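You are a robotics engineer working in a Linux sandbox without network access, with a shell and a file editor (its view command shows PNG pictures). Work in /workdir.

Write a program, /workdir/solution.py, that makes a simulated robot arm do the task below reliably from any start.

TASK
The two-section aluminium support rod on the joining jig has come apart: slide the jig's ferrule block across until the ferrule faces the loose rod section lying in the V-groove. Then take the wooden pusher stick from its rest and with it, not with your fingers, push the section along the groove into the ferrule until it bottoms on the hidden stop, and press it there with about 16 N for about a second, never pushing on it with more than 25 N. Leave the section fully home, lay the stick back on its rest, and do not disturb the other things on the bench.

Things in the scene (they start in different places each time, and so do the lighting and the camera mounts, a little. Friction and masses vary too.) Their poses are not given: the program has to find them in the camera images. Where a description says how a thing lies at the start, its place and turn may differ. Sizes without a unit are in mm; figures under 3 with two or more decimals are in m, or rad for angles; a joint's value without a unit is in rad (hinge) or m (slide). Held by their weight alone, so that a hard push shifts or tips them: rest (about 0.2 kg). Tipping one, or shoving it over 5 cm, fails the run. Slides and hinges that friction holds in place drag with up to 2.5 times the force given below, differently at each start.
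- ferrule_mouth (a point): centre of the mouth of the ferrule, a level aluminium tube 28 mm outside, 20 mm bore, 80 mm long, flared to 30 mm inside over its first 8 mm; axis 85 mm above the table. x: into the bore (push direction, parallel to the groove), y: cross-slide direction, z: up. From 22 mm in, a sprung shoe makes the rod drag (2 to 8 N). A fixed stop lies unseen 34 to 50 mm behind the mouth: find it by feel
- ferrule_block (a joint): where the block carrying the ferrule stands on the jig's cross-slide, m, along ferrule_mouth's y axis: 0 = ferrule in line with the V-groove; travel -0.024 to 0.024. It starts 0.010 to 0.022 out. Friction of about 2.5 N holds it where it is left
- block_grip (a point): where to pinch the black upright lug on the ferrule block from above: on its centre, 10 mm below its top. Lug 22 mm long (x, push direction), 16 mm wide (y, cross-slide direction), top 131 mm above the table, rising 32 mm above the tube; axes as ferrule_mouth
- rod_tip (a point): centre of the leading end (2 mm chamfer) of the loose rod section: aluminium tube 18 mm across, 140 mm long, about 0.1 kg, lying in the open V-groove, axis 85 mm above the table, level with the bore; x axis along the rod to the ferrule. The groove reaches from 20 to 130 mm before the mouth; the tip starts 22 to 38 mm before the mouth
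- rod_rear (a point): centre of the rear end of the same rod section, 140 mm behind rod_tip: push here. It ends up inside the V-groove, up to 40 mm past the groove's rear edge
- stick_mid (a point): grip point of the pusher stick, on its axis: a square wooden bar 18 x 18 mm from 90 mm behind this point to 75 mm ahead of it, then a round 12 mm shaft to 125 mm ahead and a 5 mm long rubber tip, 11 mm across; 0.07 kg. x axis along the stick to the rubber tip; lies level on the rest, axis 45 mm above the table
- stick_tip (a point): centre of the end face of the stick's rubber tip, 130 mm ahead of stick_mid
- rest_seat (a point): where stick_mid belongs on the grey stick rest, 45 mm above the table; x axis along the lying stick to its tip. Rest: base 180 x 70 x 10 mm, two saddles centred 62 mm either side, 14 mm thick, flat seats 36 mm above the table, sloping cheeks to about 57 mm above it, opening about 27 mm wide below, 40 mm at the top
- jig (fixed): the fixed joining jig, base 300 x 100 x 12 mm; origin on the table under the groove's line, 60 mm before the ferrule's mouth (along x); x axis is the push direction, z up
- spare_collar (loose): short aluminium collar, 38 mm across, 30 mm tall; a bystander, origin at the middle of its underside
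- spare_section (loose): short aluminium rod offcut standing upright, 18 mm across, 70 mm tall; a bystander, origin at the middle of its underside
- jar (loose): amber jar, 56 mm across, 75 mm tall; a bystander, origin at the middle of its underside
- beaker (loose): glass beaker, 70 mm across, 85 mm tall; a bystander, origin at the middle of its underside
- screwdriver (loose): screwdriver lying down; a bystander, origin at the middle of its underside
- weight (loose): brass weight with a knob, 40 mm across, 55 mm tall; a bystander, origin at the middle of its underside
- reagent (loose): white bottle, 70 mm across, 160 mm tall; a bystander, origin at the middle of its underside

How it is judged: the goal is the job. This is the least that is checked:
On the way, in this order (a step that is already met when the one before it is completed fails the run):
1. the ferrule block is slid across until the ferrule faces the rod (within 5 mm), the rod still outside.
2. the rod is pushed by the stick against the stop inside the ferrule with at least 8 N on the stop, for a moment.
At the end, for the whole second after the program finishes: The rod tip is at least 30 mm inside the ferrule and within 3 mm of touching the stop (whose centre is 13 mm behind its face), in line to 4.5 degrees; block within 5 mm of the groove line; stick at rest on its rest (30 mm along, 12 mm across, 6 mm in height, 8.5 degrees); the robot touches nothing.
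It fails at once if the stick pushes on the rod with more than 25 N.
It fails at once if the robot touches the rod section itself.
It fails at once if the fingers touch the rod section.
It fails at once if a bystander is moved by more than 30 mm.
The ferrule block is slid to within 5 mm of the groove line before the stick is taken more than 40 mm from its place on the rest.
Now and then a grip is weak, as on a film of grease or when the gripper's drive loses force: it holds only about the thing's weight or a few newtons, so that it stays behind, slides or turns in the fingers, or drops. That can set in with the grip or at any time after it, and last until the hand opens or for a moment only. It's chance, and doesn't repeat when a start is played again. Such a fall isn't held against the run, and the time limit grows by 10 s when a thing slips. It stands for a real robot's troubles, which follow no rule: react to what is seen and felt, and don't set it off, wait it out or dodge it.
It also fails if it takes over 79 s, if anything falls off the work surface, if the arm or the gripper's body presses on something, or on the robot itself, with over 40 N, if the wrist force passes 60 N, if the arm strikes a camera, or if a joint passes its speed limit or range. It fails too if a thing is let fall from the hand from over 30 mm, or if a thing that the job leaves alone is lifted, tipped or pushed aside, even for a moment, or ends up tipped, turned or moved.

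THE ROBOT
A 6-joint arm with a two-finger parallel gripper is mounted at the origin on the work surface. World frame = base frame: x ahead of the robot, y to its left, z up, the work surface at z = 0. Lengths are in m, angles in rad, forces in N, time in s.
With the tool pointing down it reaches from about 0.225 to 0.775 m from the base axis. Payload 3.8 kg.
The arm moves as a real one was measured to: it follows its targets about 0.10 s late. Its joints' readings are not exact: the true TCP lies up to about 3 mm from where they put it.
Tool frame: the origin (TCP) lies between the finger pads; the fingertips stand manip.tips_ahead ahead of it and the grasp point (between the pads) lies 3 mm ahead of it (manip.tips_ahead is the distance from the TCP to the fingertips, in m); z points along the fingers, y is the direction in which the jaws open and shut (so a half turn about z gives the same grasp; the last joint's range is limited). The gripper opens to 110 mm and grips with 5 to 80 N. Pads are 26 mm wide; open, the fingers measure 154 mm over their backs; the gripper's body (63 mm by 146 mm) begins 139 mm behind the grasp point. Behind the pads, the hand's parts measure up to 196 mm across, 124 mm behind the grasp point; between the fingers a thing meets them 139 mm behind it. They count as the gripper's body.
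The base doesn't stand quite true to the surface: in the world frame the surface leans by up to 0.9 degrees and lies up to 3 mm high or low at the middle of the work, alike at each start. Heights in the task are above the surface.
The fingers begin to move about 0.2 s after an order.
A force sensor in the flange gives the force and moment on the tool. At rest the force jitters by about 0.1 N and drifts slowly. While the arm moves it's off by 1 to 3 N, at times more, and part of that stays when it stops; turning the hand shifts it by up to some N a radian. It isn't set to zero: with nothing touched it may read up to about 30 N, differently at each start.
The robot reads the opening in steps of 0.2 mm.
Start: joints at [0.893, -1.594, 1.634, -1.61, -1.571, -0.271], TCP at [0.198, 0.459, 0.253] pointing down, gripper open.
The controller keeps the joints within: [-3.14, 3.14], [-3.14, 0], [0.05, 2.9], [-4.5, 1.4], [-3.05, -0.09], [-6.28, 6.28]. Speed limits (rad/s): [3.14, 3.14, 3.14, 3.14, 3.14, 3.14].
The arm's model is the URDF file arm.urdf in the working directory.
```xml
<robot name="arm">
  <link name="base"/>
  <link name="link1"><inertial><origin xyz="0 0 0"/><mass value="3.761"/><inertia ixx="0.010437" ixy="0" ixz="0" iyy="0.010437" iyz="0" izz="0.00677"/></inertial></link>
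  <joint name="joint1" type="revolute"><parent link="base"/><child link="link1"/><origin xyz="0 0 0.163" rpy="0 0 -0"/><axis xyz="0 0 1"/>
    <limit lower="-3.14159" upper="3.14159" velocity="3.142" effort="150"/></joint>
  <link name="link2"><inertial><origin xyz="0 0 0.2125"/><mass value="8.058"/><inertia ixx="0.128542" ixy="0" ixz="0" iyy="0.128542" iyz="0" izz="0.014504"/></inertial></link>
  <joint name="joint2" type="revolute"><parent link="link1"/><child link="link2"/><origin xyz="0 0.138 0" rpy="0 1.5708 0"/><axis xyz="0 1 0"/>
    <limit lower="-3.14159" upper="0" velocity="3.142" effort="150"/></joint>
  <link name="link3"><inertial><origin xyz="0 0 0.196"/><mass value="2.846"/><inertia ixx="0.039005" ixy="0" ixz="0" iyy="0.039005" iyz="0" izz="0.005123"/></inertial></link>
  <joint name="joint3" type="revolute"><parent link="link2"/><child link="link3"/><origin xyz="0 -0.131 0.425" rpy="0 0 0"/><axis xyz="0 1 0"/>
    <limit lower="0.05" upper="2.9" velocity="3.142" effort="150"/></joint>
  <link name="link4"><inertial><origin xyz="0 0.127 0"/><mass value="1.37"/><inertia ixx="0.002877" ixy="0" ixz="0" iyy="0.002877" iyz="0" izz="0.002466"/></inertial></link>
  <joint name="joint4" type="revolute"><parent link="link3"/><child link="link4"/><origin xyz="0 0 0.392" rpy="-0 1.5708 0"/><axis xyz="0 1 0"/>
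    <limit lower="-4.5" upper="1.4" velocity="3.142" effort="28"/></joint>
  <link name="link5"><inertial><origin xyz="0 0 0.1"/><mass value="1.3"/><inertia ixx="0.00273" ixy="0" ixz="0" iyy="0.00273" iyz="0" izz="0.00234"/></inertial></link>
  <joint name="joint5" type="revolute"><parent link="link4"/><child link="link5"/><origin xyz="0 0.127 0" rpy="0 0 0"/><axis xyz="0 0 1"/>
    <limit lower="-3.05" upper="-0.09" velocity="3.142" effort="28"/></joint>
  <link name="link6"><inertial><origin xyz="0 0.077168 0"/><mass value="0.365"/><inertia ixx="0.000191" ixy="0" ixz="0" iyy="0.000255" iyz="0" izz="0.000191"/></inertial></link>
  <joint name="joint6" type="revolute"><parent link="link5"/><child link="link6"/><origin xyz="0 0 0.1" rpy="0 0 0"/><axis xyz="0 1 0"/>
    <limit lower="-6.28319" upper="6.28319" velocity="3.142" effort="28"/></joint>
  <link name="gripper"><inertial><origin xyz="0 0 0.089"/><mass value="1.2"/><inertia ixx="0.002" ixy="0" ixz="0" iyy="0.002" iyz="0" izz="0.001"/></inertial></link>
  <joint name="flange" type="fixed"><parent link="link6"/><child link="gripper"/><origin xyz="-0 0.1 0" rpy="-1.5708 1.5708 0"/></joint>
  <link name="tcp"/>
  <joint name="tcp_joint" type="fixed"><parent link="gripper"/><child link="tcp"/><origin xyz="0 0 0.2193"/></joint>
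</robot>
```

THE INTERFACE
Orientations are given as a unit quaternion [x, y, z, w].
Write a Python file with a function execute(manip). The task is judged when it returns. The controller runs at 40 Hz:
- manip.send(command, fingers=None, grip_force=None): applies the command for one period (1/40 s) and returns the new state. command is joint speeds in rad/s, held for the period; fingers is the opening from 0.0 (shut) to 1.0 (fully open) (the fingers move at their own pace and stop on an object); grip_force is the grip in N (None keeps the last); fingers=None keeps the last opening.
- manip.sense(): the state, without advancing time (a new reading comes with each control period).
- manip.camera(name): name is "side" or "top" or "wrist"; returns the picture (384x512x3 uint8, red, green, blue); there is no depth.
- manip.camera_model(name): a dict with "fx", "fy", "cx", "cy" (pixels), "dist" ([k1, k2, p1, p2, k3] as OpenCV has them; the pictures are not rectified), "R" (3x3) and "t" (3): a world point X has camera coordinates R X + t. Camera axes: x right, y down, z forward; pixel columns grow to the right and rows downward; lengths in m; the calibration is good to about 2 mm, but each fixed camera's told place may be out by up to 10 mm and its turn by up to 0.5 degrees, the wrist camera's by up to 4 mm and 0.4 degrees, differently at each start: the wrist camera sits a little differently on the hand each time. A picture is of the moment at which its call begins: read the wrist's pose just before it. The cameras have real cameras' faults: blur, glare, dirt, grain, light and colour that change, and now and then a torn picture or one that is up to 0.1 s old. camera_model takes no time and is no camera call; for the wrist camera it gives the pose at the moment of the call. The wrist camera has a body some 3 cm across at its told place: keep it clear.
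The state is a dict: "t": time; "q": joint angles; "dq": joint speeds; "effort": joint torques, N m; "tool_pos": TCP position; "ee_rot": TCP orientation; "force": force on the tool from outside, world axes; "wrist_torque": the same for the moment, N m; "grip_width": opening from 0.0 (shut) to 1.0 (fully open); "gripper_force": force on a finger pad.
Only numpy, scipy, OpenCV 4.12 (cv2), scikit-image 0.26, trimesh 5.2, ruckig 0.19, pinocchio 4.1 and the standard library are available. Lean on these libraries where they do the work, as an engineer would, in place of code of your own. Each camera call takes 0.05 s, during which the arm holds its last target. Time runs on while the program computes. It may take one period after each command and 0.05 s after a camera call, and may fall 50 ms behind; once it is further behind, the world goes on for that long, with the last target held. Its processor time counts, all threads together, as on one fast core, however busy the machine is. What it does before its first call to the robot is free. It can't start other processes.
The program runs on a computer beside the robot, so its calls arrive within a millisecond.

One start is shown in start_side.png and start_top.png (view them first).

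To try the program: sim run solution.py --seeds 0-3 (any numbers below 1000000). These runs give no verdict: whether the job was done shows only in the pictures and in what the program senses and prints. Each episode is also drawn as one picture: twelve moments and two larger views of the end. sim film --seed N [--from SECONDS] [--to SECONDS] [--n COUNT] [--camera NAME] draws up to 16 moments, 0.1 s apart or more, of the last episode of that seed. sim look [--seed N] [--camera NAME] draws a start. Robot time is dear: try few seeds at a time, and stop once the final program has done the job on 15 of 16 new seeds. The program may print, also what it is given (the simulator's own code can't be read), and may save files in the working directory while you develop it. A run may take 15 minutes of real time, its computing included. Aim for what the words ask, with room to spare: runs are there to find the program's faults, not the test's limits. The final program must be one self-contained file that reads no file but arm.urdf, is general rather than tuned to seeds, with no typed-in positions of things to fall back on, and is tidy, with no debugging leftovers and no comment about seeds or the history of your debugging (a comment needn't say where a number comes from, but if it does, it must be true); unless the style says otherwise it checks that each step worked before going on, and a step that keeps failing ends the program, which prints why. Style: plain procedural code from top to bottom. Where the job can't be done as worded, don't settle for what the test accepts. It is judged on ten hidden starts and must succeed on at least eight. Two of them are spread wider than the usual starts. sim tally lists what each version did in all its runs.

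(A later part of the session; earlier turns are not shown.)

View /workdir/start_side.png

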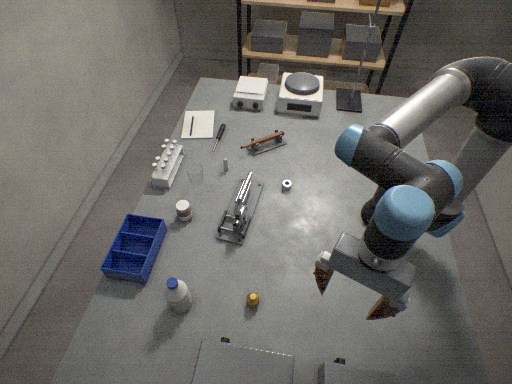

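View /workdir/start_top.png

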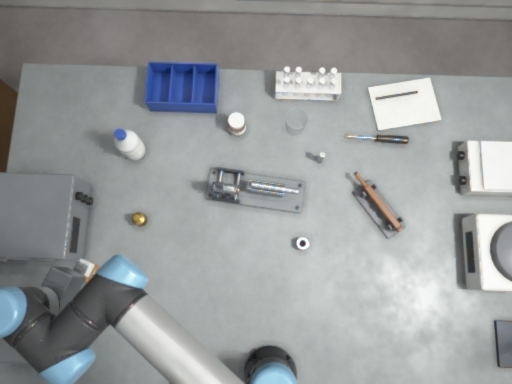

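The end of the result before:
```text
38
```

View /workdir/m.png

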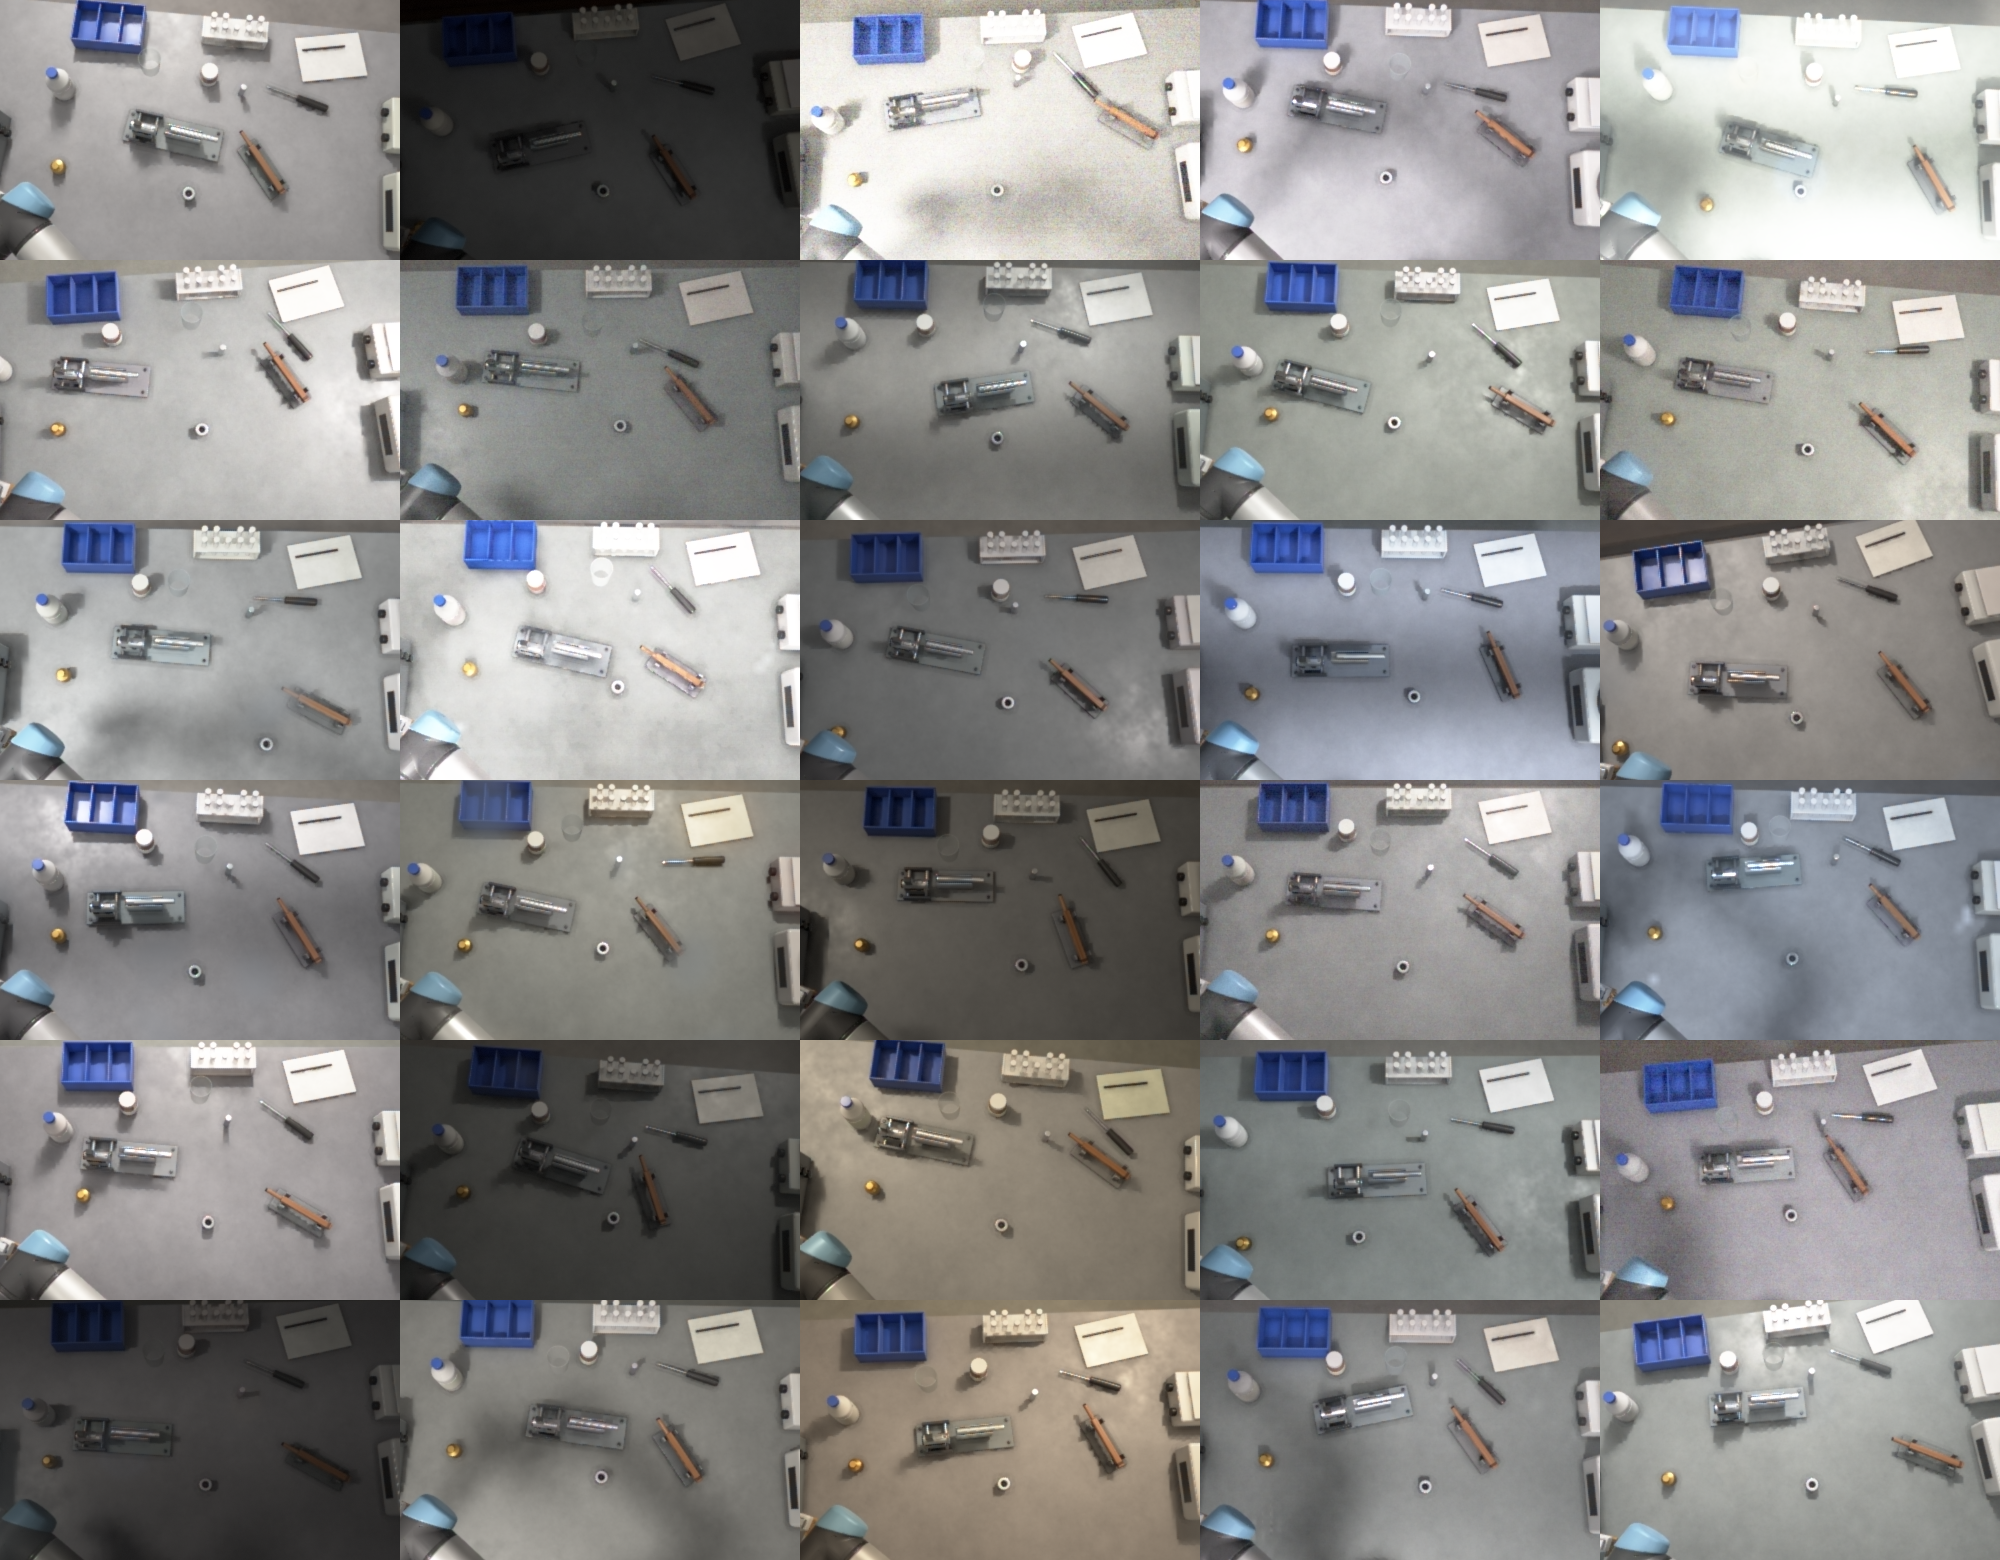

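```bash
cd /workdir; cat > dev/coarse.py <<'E'
import pickle,cv2,numpy as np,time
cv2.setNumThreads(1)
cam=pickle.load(open('data/p0.pkl','rb'))['top'][0]
def project(cam,P):
    X=P@cam['R'].T+cam['t']; return X[...,:2]/X[...,2:]*[cam['fx'],cam['fy']]+[cam['cx'],cam['cy']]
def ortho(img,cam,lo,shape,cell,z):
    i,j=np.indices(shape); P=np.stack([lo[0]+j*cell,lo[1]+i*cell,np.full(shape,z)],-1)
    return cv2.remap(img,project(cam,P).astype('f4'),None,cv2.INTER_LINEAR,borderMode=cv2.BORDER_REPLICATE)
def ofield(g):
    gx=cv2.Sobel(g,-1,1,0); gy=cv2.Sobel(g,-1,0,1); m=gx*gx+gy*gy; d=m+6*np.median(m)+1e-9
    return [cv2.GaussianBlur(c/d,(0,0),0.7) for c in (gx*gx-gy*gy,2*gx*gy)]
LINES={.012:[(-150,-50,150,-50),(-150,50,150,50),(-150,-50,-150,50),(150,-50,150,50),(55,-35,55,35),(112,-35,112,35)],
       .08:[(-120,-7,20,-7),(-120,7,20,7),(-87,0,20,0)]}
def jig(img):
    g=np.log(img.mean(2).astype('f4')+4); cell=.004; lo=np.array([0.0,-.7]); shape=(350,240)
    F=np.dstack(sum([ofield(ortho(cv2.GaussianBlur(g,(0,0),.6),cam,lo,shape,cell,z)) for z in LINES],[]))
    n=41; out=[]
    for a in np.arange(0,360,5)*np.pi/180:
        K=np.zeros((2*n+1,2*n+1,4),'f4'); R=np.array([[np.cos(a),-np.sin(a)],[np.sin(a),np.cos(a)]])
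        for k,L in enumerate(LINES.values()):
            for l in L:
                p,q=np.reshape(l,(2,2))@R.T/1000/cell; d=q-p; ph=2*np.arctan2(d[0],-d[1])
                P=np.round(np.linspace(p,q,int(np.hypot(*d)))+n).astype(int)
                np.add.at(K[...,2*k:2*k+2],(P[:,1],P[:,0]),[np.cos(ph),np.sin(ph)])
        S=cv2.matchTemplate(F,K,cv2.TM_CCORR); _,v,_,loc=cv2.minMaxLoc(S)
        out.append((v,*(lo+(np.array(loc)+n)*cell),a))
    return np.array(sorted(out,reverse=True))
def wood(img):
    f=cv2.GaussianBlur(img.astype('f4'),(0,0),.8)+6; f=f/np.median(f[::4,::4].reshape(-1,3),0)
    return (f[...,0]-.5*f[...,1]-.5*f[...,2])/f.mean(2)
def stick(img):
    cell=.004; lo=np.array([0.0,-.7]); shape=(350,240)
    W=ortho(np.clip(wood(img),0,.3),cam,lo,shape,cell,.05); n=36; out=[]
    y,x=np.mgrid[-n:n+1,-n:n+1]*cell
    for a in np.arange(0,360,5)*np.pi/180:
        u=x*np.cos(a)+y*np.sin(a); v=abs(y*np.cos(a)-x*np.sin(a))
        ins=((u>-.09)&(u<.075)&(v<.01))|((u>0)&(u<.125)&(v<.006)); ring=(u>-.105)&(u<.14)&(v<.026)&~ins
        S=cv2.matchTemplate(W,(ins/ins.sum()-ring/ring.sum()).astype('f4'),cv2.TM_CCORR); _,v,_,loc=cv2.minMaxLoc(S)
        out.append((v,*(lo+(np.array(loc)+n)*cell),a))
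    return np.array(sorted(out,reverse=True))
ims=[]
for i in [1,2,3,4,5,6]+list(range(8,38)):
    im=cv2.imread(f'pics/look_{i}.png'); t=time.time(); r=[jig(im[...,::-1])]; t1=time.time(); r+=[stick(im[...,::-1])]; s=f'{i} {t1-t:.2f} {time.time()-t1:.2f}'
    for o,z in zip(r,(.012,.05)):
        b=o[0]; far=np.hypot(*(o[:,1:3]-b[1:3]).T)>.08; flip=np.cos(o[:,3]-b[3])<0
        s+=f' | {b[0]:.3f} at {b[1]:.3f} {b[2]:.3f} {np.degrees(b[3]):.0f} other {o[far,0].max()/b[0] if far.any() else 0:.2f} flip {o[flip,0].max()/b[0]:.2f}'
        p=project(cam,np.array([[b[1],b[2],z],[b[1]+.14*np.cos(b[3]),b[2]+.14*np.sin(b[3]),z]])).astype(int); cv2.arrowedLine(im,p[0],p[1],(0,255,0))
    print(s); ims.append(im[80:300,100:430])
cv2.imwrite('m.png',np.vstack([np.hstack(ims[i*6:i*6+6]) for i in range(6)]))
E
python3 dev/coarse.py
```

```text
1 1.07 0.11 | 168.192 at 0.552 0.152 100 other 0.79 flip 0.75 | 0.226 at 0.460 -0.188 55 other 0.29 flip 0.95
2 1.13 0.09 | 165.264 at 0.464 0.220 80 other 0.81 flip 0.81 | 0.198 at 0.436 -0.380 50 other 0.34 flip 0.94
3 0.98 0.09 | 164.436 at 0.572 -0.004 90 other 0.89 flip 0.84 | 0.211 at 0.540 -0.268 40 other 0.26 flip 0.93
4 1.10 0.14 | 190.848 at 0.616 0.184 70 other 0.75 flip 0.74 | 0.196 at 0.436 -0.340 45 other 0.32 flip 0.95
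5 1.28 0.13 | 188.809 at 0.556 0.268 85 other 0.85 flip 0.85 | 0.222 at 0.460 -0.264 65 other 0.34 flip 0.94
6 1.08 0.12 | 135.322 at 0.536 0.168 80 other 0.74 flip 0.74 | 0.205 at 0.332 -0.364 60 other 0.35 flip 0.96
8 1.11 0.09 | 184.135 at 0.528 0.056 75 other 0.87 flip 0.84 | 0.228 at 0.408 -0.212 30 other 0.24 flip 0.92
9 1.19 0.10 | 161.416 at 0.496 0.156 100 other 0.77 flip 0.77 | 0.215 at 0.396 -0.244 30 other 0.41 flip 0.96
10 1.11 0.09 | 169.049 at 0.624 0.180 95 other 0.77 flip 0.77 | 0.197 at 0.540 -0.424 55 other 0.27 flip 0.92
11 1.15 0.11 | 156.385 at 0.532 -0.316 50 other 0.96 flip 0.90 | 0.187 at 0.496 -0.352 50 other 0.27 flip 0.95
12 1.15 0.11 | 171.531 at 0.484 0.068 70 other 0.74 flip 0.77 | 0.196 at 0.356 -0.416 25 other 0.33 flip 0.98
13 1.17 0.11 | 177.945 at 0.588 0.284 85 other 0.81 flip 0.79 | 0.213 at 0.564 -0.296 30 other 0.26 flip 0.92
14 1.17 0.11 | 150.596 at 0.612 0.188 80 other 0.85 flip 0.82 | 0.208 at 0.492 -0.300 35 other 0.36 flip 0.94
15 1.13 0.10 | 156.945 at 0.516 0.024 100 other 0.93 flip 0.93 | 0.192 at 0.460 -0.328 45 other 0.33 flip 0.94
16 1.13 0.10 | 180.114 at 0.560 0.224 75 other 0.86 flip 0.79 | 0.203 at 0.456 -0.400 55 other 0.25 flip 0.93
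17 0.95 0.10 | 174.660 at 0.584 0.212 80 other 0.85 flip 0.72 | 0.201 at 0.388 -0.284 40 other 0.35 flip 0.95
18 1.01 0.08 | 189.695 at 0.556 0.088 85 other 0.81 flip 0.81 | 0.195 at 0.340 -0.372 60 other 0.23 flip 0.93
19 0.94 0.11 | 162.963 at 0.540 0.092 75 other 0.86 flip 0.86 | 0.195 at 0.464 -0.248 55 other 0.28 flip 0.92
20 1.01 0.12 | 180.809 at 0.548 0.176 75 other 0.79 flip 0.79 | 0.204 at 0.404 -0.260 45 other 0.31 flip 0.96
21 1.25 0.09 | 171.911 at 0.516 0.156 90 other 0.73 flip 0.76 | 0.201 at 0.460 -0.332 20 other 0.26 flip 0.96
22 1.06 0.10 | 168.928 at 0.456 0.168 85 other 0.80 flip 0.80 | 0.201 at 0.408 -0.336 35 other 0.32 flip 0.93
23 1.19 0.12 | 194.077 at 0.556 0.172 90 other 0.83 flip 0.83 | 0.201 at 0.444 -0.320 25 other 0.28 flip 0.94
24 1.03 0.13 | 184.618 at 0.564 0.204 75 other 0.85 flip 0.76 | 0.193 at 0.472 -0.200 35 other 0.47 flip 0.98
25 1.08 0.09 | 190.921 at 0.628 0.140 85 other 0.79 flip 0.79 | 0.214 at 0.452 -0.240 15 other 0.28 flip 0.94
26 1.05 0.08 | 166.008 at 0.604 0.180 85 other 0.84 flip 0.82 | 0.195 at 0.492 -0.316 50 other 0.25 flip 0.91
27 0.94 0.08 | 163.961 at 0.672 0.104 90 other 0.88 flip 0.88 | 0.202 at 0.504 -0.316 35 other 0.30 flip 0.94
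28 1.06 0.09 | 177.553 at 0.592 0.196 80 other 0.84 flip 0.84 | 0.223 at 0.392 -0.324 55 other 0.23 flip 0.93
29 1.07 0.11 | 184.250 at 0.560 0.096 70 other 0.82 flip 0.82 | 0.223 at 0.448 -0.180 15 other 0.25 flip 0.92
30 1.14 0.11 | 179.826 at 0.648 0.208 75 other 0.91 flip 0.91 | 0.194 at 0.552 -0.340 50 other 0.26 flip 0.93
31 1.14 0.10 | 177.930 at 0.516 0.052 90 other 0.77 flip 0.77 | 0.196 at 0.356 -0.260 35 other 0.27 flip 0.94
32 1.17 0.11 | 161.385 at 0.564 0.136 90 other 0.85 flip 0.85 | 0.205 at 0.532 -0.172 30 other 0.26 flip 0.94
33 1.11 0.09 | 168.416 at 0.528 0.216 85 other 0.86 flip 0.83 | 0.211 at 0.412 -0.376 60 other 0.31 flip 0.96
34 0.87 0.09 | 157.819 at 0.552 0.044 80 other 0.91 flip 0.87 | 0.204 at 0.448 -0.264 30 other 0.36 flip 0.94
35 1.07 0.10 | 160.907 at 0.528 0.092 90 other 0.80 flip 0.80 | 0.213 at 0.484 -0.340 25 other 0.25 flip 0.91
36 1.07 0.08 | 161.260 at 0.612 0.076 100 other 0.96 flip 0.96 | 0.190 at 0.488 -0.252 30 other 0.39 flip 0.96
37 1.02 0.10 | 173.651 at 0.624 0.096 95 other 0.81 flip 0.81 | 0.228 at 0.440 -0.416 65 other 0.27 flip 0.93
```

```bash
cd /workdir; sed -n '1,/^ims=\[\]/p' dev/coarse.py > dev/c2.py; cat >> dev/c2.py <<'E'
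acc=[];poses={}
for i in [1,2,3,4,5,6]+list(range(8,38)):
    im=cv2.imread(f'pics/look_{i}.png')[...,::-1]; b=jig(im)[0]; poses[i]=b
    if i==11: continue
    g=np.log(im.mean(2).astype('f4')+4); row=[]
    for z in (.012,.08):
        v,u=np.mgrid[-100:100,-200:200]/1000; a=b[3]
        P=np.stack([b[1]+u*np.cos(a)-v*np.sin(a),b[2]+u*np.sin(a)+v*np.cos(a),u*0+z],-1)
        o=cv2.remap(g,project(cam,P).astype('f4'),None,cv2.INTER_CUBIC); o=(o-np.median(o))/o.std()
        row.append(np.vstack([o*.3,ofield(cv2.GaussianBlur(o,(0,0),1.5))[0]]))
    acc.append(np.hstack(row))
pickle.dump(poses,open('data/poses.pkl','wb'))
cv2.imwrite('m.png',cv2.resize(np.clip(128+150*np.mean(acc,0),0,255).astype('u1'),None,fx=2,fy=2))
E
python3 dev/c2.py
```

View /workdir/m.png

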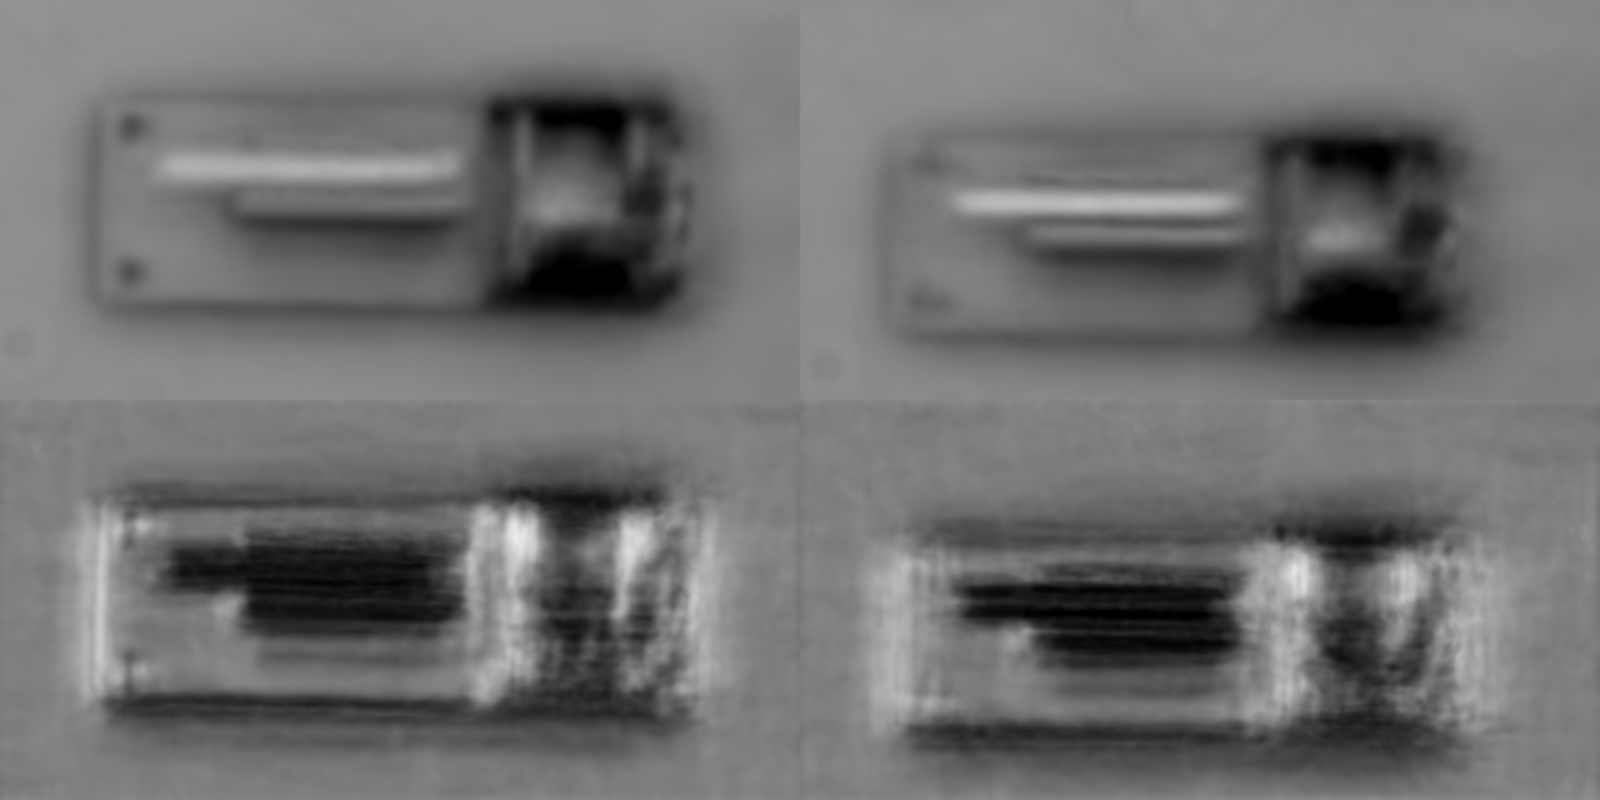

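```bash
cd /workdir; sed -n '1,/^LINES/p' dev/coarse.py | head -n -1 > dev/c3.py; cat >> dev/c3.py <<'E'
from scipy import fft
poses=pickle.load(open('data/poses.pkl','rb'))
cell=.004; lo=np.array([0.0,-.72]); shape=(360,240)
y,x=np.meshgrid(fft.fftfreq(360)*360*cell*1000,fft.fftfreq(240)*240*cell*1000,indexing='ij')
A=np.radians(np.arange(0,360,5)); KS=[]
for a in A:
    u=x*np.cos(a)+y*np.sin(a); v=abs(y*np.cos(a)-x*np.sin(a))
    box=lambda u0,u1,v0,v1:np.clip(np.minimum(u-u0,u1-u)/4+.5,0,1)*np.clip(np.minimum(v-v0,v1-v)/4+.5,0,1)
    shade=2*box(-120,20,-6,6)-box(45,125,28,52)-.5*box(30,48,-50,50); shade=shade-shade.sum()*box(-170,170,-70,70)/box(-170,170,-70,70).sum()
    e0=box(-152,-146,-50,50)+box(146,152,-50,50)+box(25,62,-42,42)*.4+box(105,118,-42,42)*.4-box(-150,150,46,54)
    e1=-.6*(box(-85,20,-18,18)+box(-120,-85,-9,9))
    ph=np.exp(2j*a)
    KS.append([np.conj(fft.fft2(k.astype('c8'))) for k in (shade,e0*ph,e1*ph)])
KS=np.array(KS)
res={}
for w in (0,.5,1,2,100):
  rows=[]
  for i in poses:
    im=cv2.imread(f'pics/look_{i}.png')[...,::-1]; t=time.time()
    g=cv2.GaussianBlur(np.log(im.mean(2).astype('f4')+4),(0,0),.6)
    o=ortho(g,cam,lo,shape,cell,.06); o=o-cv2.GaussianBlur(o,(0,0),8); o=o/np.sqrt(cv2.GaussianBlur(o*o,(0,0),12)+np.median(o*o)*10)
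    f=[w*np.tanh(o)]+[(lambda c:c[0]+1j*c[1])(ofield(ortho(g,cam,lo,shape,cell,z))) for z in (.012,.08)]
    F=fft.fft2(np.array(f,'c8')); S=fft.ifft2((KS*F).sum(1)).real
    k,r,c=np.unravel_index(S.argmax(),S.shape); b=np.r_[lo+np.array([c,r])*cell,A[k]]; t=time.time()-t
    yy,xx=np.indices(shape); far=np.hypot(yy-r,xx-c)>12
    rows.append([i,np.hypot(*(b[:2]-poses[i][1:3]))*1000,np.degrees(b[2]-poses[i][3]),S[:,far].max()/S.max(),S[np.cos(A-A[k])<0].max()/S.max(),t])
  rows=np.array(rows); np.set_printoptions(precision=2,suppress=True); print(w,rows[:,3].mean(),rows[rows[:,1]>15],rows[np.argsort(-rows[:,3])[:4]],sep='\n')
E
python3 dev/c3.py
```

```text
0
0.9093248976601495
[[  3.    16.49   0.     0.93   0.93   0.16]
 [  6.   632.61  10.     0.94   0.94   0.27]
 [ 11.   358.71  35.     1.     0.95   0.21]
 [ 13.   868.59 -85.     0.96   0.93   0.18]
 [ 15.   546.   125.     0.99   0.99   0.16]
 [ 31.   643.42 -90.     0.95   0.95   0.29]
 [ 35.   508.05 145.     0.98   0.98   0.2 ]]
[[ 11.   358.71  35.     1.     0.95   0.21]
 [  1.     8.94   0.     0.99   0.94   0.41]
 [ 27.     8.     0.     0.99   0.94   0.16]
 [ 15.   546.   125.     0.99   0.99   0.16]]
0.5
0.8588123338090049
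[[ 11.   490.57  30.     0.76   0.76   0.15]
 [ 15.   542.9  -45.     0.98   0.98   0.18]
 [ 29.   759.16 100.     1.     1.     0.22]]
[[ 29.   759.16 100.     1.     1.     0.22]
 [ 26.     4.     0.     0.99   0.88   0.18]
 [ 37.     8.94   0.     0.99   0.91   0.27]
 [ 31.     4.     0.     0.98   0.89   0.19]]
1
0.8619148002730476
[[  3.   574.34 -40.     0.99   0.87   0.19]
 [ 11.   490.57  30.     0.66   0.66   0.21]
 [ 14.   522.35 -30.     0.97   0.81   0.2 ]
 [ 15.   531.64 -40.     0.97   0.95   0.2 ]
 [ 26.   824.09  90.     0.96   0.92   0.22]
 [ 29.   759.16 100.     1.     1.     0.21]
 [ 31.   551.72 -40.     0.96   0.86   0.38]
 [ 37.   604.95 -35.     0.97   0.97   0.25]]
[[ 29.   759.16 100.     1.     1.     0.21]
 [  3.   574.34 -40.     0.99   0.87   0.19]
 [ 30.     0.     5.     0.99   0.86   0.25]
 [ 37.   604.95 -35.     0.97   0.97   0.25]]
2
0.8772616800334718
[[  2.   379.24 -25.     0.98   0.84   0.17]
 [  3.   563.03 -35.     0.93   0.84   0.2 ]
 [ 11.   490.57  30.     0.65   0.65   0.24]
 [ 13.   159.7  180.     0.99   0.99   0.2 ]
 [ 14.   522.35 -30.     0.87   0.78   0.23]
 [ 15.   531.64 -40.     0.95   0.91   0.23]
 [ 26.   824.09  85.     0.97   0.97   0.2 ]
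 [ 28.   431.15 -15.     0.99   0.92   0.21]
 [ 30.   540.47 -30.     0.94   0.87   0.2 ]
 [ 31.   543.32 -35.     0.99   0.93   0.19]
 [ 37.   579.77 -25.     0.98   0.98   0.21]]
[[ 29.     4.     5.     0.99   0.99   0.21]
 [ 13.   159.7  180.     0.99   0.99   0.2 ]
 [ 28.   431.15 -15.     0.99   0.92   0.21]
 [ 31.   543.32 -35.     0.99   0.93   0.19]]
100
0.9202169246143765
[[  2.   375.66 -25.     0.95   0.95   0.23]
 [  3.   563.03 -35.     0.94   0.86   0.33]
 [  8.   625.6   45.     1.     0.86   0.19]
 [ 10.   471.61 160.     0.91   0.91   0.29]
 [ 11.   490.57  30.     0.78   0.66   0.29]
 [ 13.   161.25 180.     0.95   0.95   0.16]
 [ 14.   522.35 -30.     0.88   0.86   0.17]
 [ 15.   529.12 -40.     0.96   0.96   0.23]
 [ 16.   398.92 -15.     0.97   0.97   0.19]
 [ 17.   156.2  165.     0.92   0.92   0.2 ]
 [ 22.   420.48 -20.     0.99   0.96   0.25]
 [ 23.   572.71  35.     0.99   0.9    0.22]
 [ 26.   465.14 -20.     0.99   0.95   0.29]
 [ 27.    17.89   5.     0.81   0.81   0.21]
 [ 28.   431.15 -15.     0.88   0.88   0.24]
 [ 30.   531.53 -25.     0.97   0.87   0.2 ]
 [ 31.   718.51 -10.     0.97   0.91   0.16]
 [ 33.   437.67 -35.     0.98   0.92   0.2 ]
 [ 35.    16.49  10.     0.91   0.91   0.24]
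 [ 36.    20.4    5.     0.81   0.81   0.25]
 [ 37.   576.24 -25.     0.93   0.93   0.24]]
[[ 25.     0.     5.     1.     0.97   0.23]
 [  8.   625.6   45.     1.     0.86   0.19]
 [ 20.     4.     5.     0.99   0.92   0.21]
 [ 22.   420.48 -20.     0.99   0.96   0.25]]
```

```bash
cd /workdir; sed -n '1,/^LINES/p' dev/coarse.py | head -n -1 > dev/c3.py; cat >> dev/c3.py <<'E'
poses=pickle.load(open('data/poses.pkl','rb'))
np.set_printoptions(precision=2,suppress=True,linewidth=200)
cell=.004; N=340; centre=np.array([.5,0])
def bird(img,yaw,z):
    c,s=np.cos(yaw),np.sin(yaw); A=np.array([[c,-s],[s,c]])*cell; o=centre-A@[N/2,N/2]
    M=np.array([[*A[0],o[0]],[*A[1],o[1]],[0,0,z]]); M=cam['R']@M; M[:,2]+=cam['t']
    H=np.array([[cam['fx'],0,cam['cx']],[0,cam['fy'],cam['cy']],[0,0,1]])@M
    return cv2.warpPerspective(img,H,(N,N),flags=cv2.INTER_LINEAR|cv2.WARP_INVERSE_MAP,borderMode=cv2.BORDER_REPLICATE),A,o
n=45
def box(I,x0,x1,y0,y1):
    x0,x1,y0,y1=[int(round(v/4))+n for v in (x0,x1,y0,y1)];x1+=1;y1+=1; m=N-2*n
    return (I[y1:y1+m,x1:x1+m]-I[y0:y0+m,x1:x1+m]-I[y1:y1+m,x0:x0+m]+I[y0:y0+m,x0:x0+m])/((x1-x0)*(y1-y0))
rows=[];PP=[]
for i in poses:
    im=cv2.imread(f'pics/look_{i}.png')[...,::-1]; t=time.time()
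    g=cv2.GaussianBlur(np.log(im.mean(2).astype('f4')+4),(0,0),.6)
    gm=cv2.Sobel(g,-1,1,0)**2+cv2.Sobel(g,-1,0,1)**2; floor=4*np.median(gm)
    h=g-cv2.GaussianBlur(g,(0,0),10); h=np.tanh(h/np.sqrt(cv2.GaussianBlur(h*h,(0,0),15)+np.median(h*h)*4))
    out=[]
    for a in np.radians(np.arange(0,360,5)):
        I=[]
        for z in (.012,.08):
            o,A,org=bird(g,a,z); gx=cv2.Sobel(o,-1,1,0)**2; gy=cv2.Sobel(o,-1,0,1)**2; I.append(cv2.integral((gy-gx)/(gx+gy+floor),sdepth=cv2.CV_32F))
        H=cv2.integral(bird(h,a,.06)[0],sdepth=cv2.CV_32F); L,U=I
        parts=np.array([box(L,-140,140,46,54),box(L,-140,140,-54,-46),-box(L,-152,-146,-44,44),-box(L,28,60,-40,40),box(U,-110,15,-10,10),
           -box(H,60,110,32,48),-box(H,60,110,-48,-32),box(H,-115,15,-6,6)-box(H,-115,15,-40,40)])
        S=np.log(np.clip(parts,0,.5)+.08).mean(0)
        _,v,_,loc=cv2.minMaxLoc(S); out.append((np.exp(v),*(org+A@(np.array(loc)+n)),a,*parts[:,loc[1],loc[0]]))
    o=np.array(sorted(out,reverse=True)); b=o[0]; far=(np.hypot(*(o[:,1:3]-b[1:3]).T)>.05)|(np.cos(o[:,3]-b[3])<.8)
    print(i,np.array([b[0],np.hypot(*(b[1:3]-poses[i][1:3]))*1000,np.degrees(b[3]-poses[i][3]),o[far,0].max()/b[0],time.time()-t]),b[4:],o[far][0,1:3])
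E
python3 dev/c3.py
```

```text
1 [ 0.55 10.75  5.    0.72  0.8 ] [0.67 0.52 0.58 0.32 0.78 0.85 0.77 0.66] [0.9  0.16]
2 [0.52 3.04 5.   0.7  0.75] [0.63 0.42 0.55 0.31 0.62 0.66 0.58 0.32] [ 0.82 -0.32]
3 [0.51 7.11 5.   0.83 0.78] [0.52 0.45 0.52 0.23 0.71 0.92 0.81 0.35] [0.12 0.32]
4 [0.56 0.49 5.   0.77 0.61] [0.59 0.45 0.52 0.38 0.76 0.83 0.84 0.75] [ 0.8  -0.48]
5 [0.56 5.66 5.   0.67 0.67] [0.76 0.53 0.36 0.5  0.87 0.8  0.8  0.64] [ 0.91 -0.42]
6 [0.46 1.94 5.   0.84 1.03] [0.46 0.29 0.27 0.18 0.63 0.47 0.84 0.79] [0.92 0.15]
8 [0.54 4.42 5.   0.73 0.65] [0.42 0.54 0.42 0.39 0.73 0.92 0.79 0.48] [0.53 0.06]
9 [0.47 3.5  5.   0.86 0.63] [0.43 0.49 0.43 0.08 0.58 0.52 0.83 0.56] [0.9 0.1]
10 [0.47 1.4  5.   0.79 0.66] [0.63 0.36 0.41 0.29 0.7  0.62 0.38 0.24] [ 0.88 -0.13]
11 [  0.55 487.01  25.     0.78   0.67] [0.64 0.49 0.46 0.31 0.92 0.61 0.72 0.86] [0.62 0.17]
12 [0.5  3.84 5.   0.78 0.63] [0.64 0.62 0.47 0.12 0.75 0.94 0.88 0.53] [0.88 0.01]
13 [0.52 5.28 0.   0.78 0.78] [0.82 0.47 0.48 0.17 0.74 0.78 0.63 0.51] [0.88 0.18]
14 [0.48 1.32 5.   0.75 0.68] [0.51 0.36 0.29 0.39 0.61 0.44 0.46 0.32] [ 0.9  -0.14]
15 [ 0.49 18.35  0.    0.8   0.77] [0.38 0.47 0.44 0.16 0.64 0.65 0.76 0.46] [0.18 0.44]
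16 [0.52 4.02 0.   0.76 0.74] [0.67 0.52 0.5  0.19 0.82 0.89 0.61 0.41] [ 0.85 -0.48]
17 [0.46 2.01 0.   0.8  0.74] [0.69 0.59 0.28 0.21 0.76 0.79 0.4  0.29] [ 0.8 -0.5]
18 [0.55 0.56 0.   0.75 0.76] [0.77 0.62 0.51 0.34 0.87 0.78 0.89 0.43] [ 0.89 -0.34]
19 [0.54 2.52 5.   0.76 0.7 ] [0.49 0.51 0.54 0.24 0.51 0.72 0.9  0.71] [0.76 0.25]
20 [0.51 2.44 5.   0.77 0.63] [0.82 0.52 0.42 0.18 0.77 0.8  0.71 0.47] [ 0.86 -0.44]
21 [0.5  4.   0.   0.82 0.93] [0.69 0.76 0.25 0.21 0.67 0.65 0.79 0.6 ] [0.91 0.06]
22 [0.55 5.66 5.   0.7  0.83] [0.47 0.53 0.5  0.41 0.8  0.91 0.74 0.42] [0.9  0.11]
23 [0.58 2.75 5.   0.68 0.84] [0.5  0.5  0.57 0.52 0.73 0.87 0.61 0.51] [0.89 0.28]
24 [0.52 3.6  5.   0.75 0.85] [0.61 0.55 0.42 0.2  0.66 0.93 0.74 0.65] [ 0.87 -0.46]
25 [0.54 0.   5.   0.69 0.84] [0.67 0.49 0.52 0.26 0.79 0.81 0.59 0.62] [ 0.85 -0.48]
26 [0.45 3.62 0.   0.89 0.78] [0.7  0.38 0.45 0.11 0.81 0.85 0.56 0.24] [0.93 0.25]
27 [0.55 5.66 0.   0.73 0.75] [0.68 0.5  0.5  0.3  0.77 0.49 0.48 0.72] [0.9  0.03]
28 [0.54 1.61 5.   0.72 0.82] [0.56 0.57 0.51 0.49 0.61 0.81 0.29 0.45] [0.85 0.26]
29 [0.51 2.9  5.   0.73 0.84] [0.53 0.54 0.41 0.19 0.79 0.91 0.64 0.64] [0.17 0.43]
30 [0.53 6.18 5.   0.79 0.82] [0.67 0.43 0.41 0.4  0.88 0.39 0.44 0.65] [ 0.75 -0.39]
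31 [ 0.42 11.33  5.    0.89  0.79] [ 0.62  0.49  0.5  -0.1   0.74  0.69  0.68  0.24] [ 0.85 -0.46]
32 [0.49 7.08 5.   0.78 0.86] [0.62 0.3  0.54 0.13 0.7  0.55 0.87 0.64] [ 0.88 -0.4 ]
33 [0.55 1.94 0.   0.73 0.86] [0.8  0.52 0.36 0.4  0.85 0.76 0.61 0.5 ] [ 0.92 -0.13]
34 [0.55 0.56 0.   0.72 0.81] [0.65 0.48 0.71 0.3  0.84 0.58 0.83 0.8 ] [0.55 0.07]
35 [ 0.49 10.01  5.    0.76  0.66] [0.65 0.49 0.57 0.08 0.91 0.88 0.63 0.48] [0.16 0.38]
36 [0.52 9.29 0.   0.79 1.08] [0.7  0.46 0.62 0.19 0.76 0.84 0.92 0.6 ] [0.61 0.1 ]
37 [0.54 3.23 5.   0.68 0.75] [0.57 0.38 0.46 0.39 0.74 0.61 0.48 0.5 ] [0.06 0.29]
```

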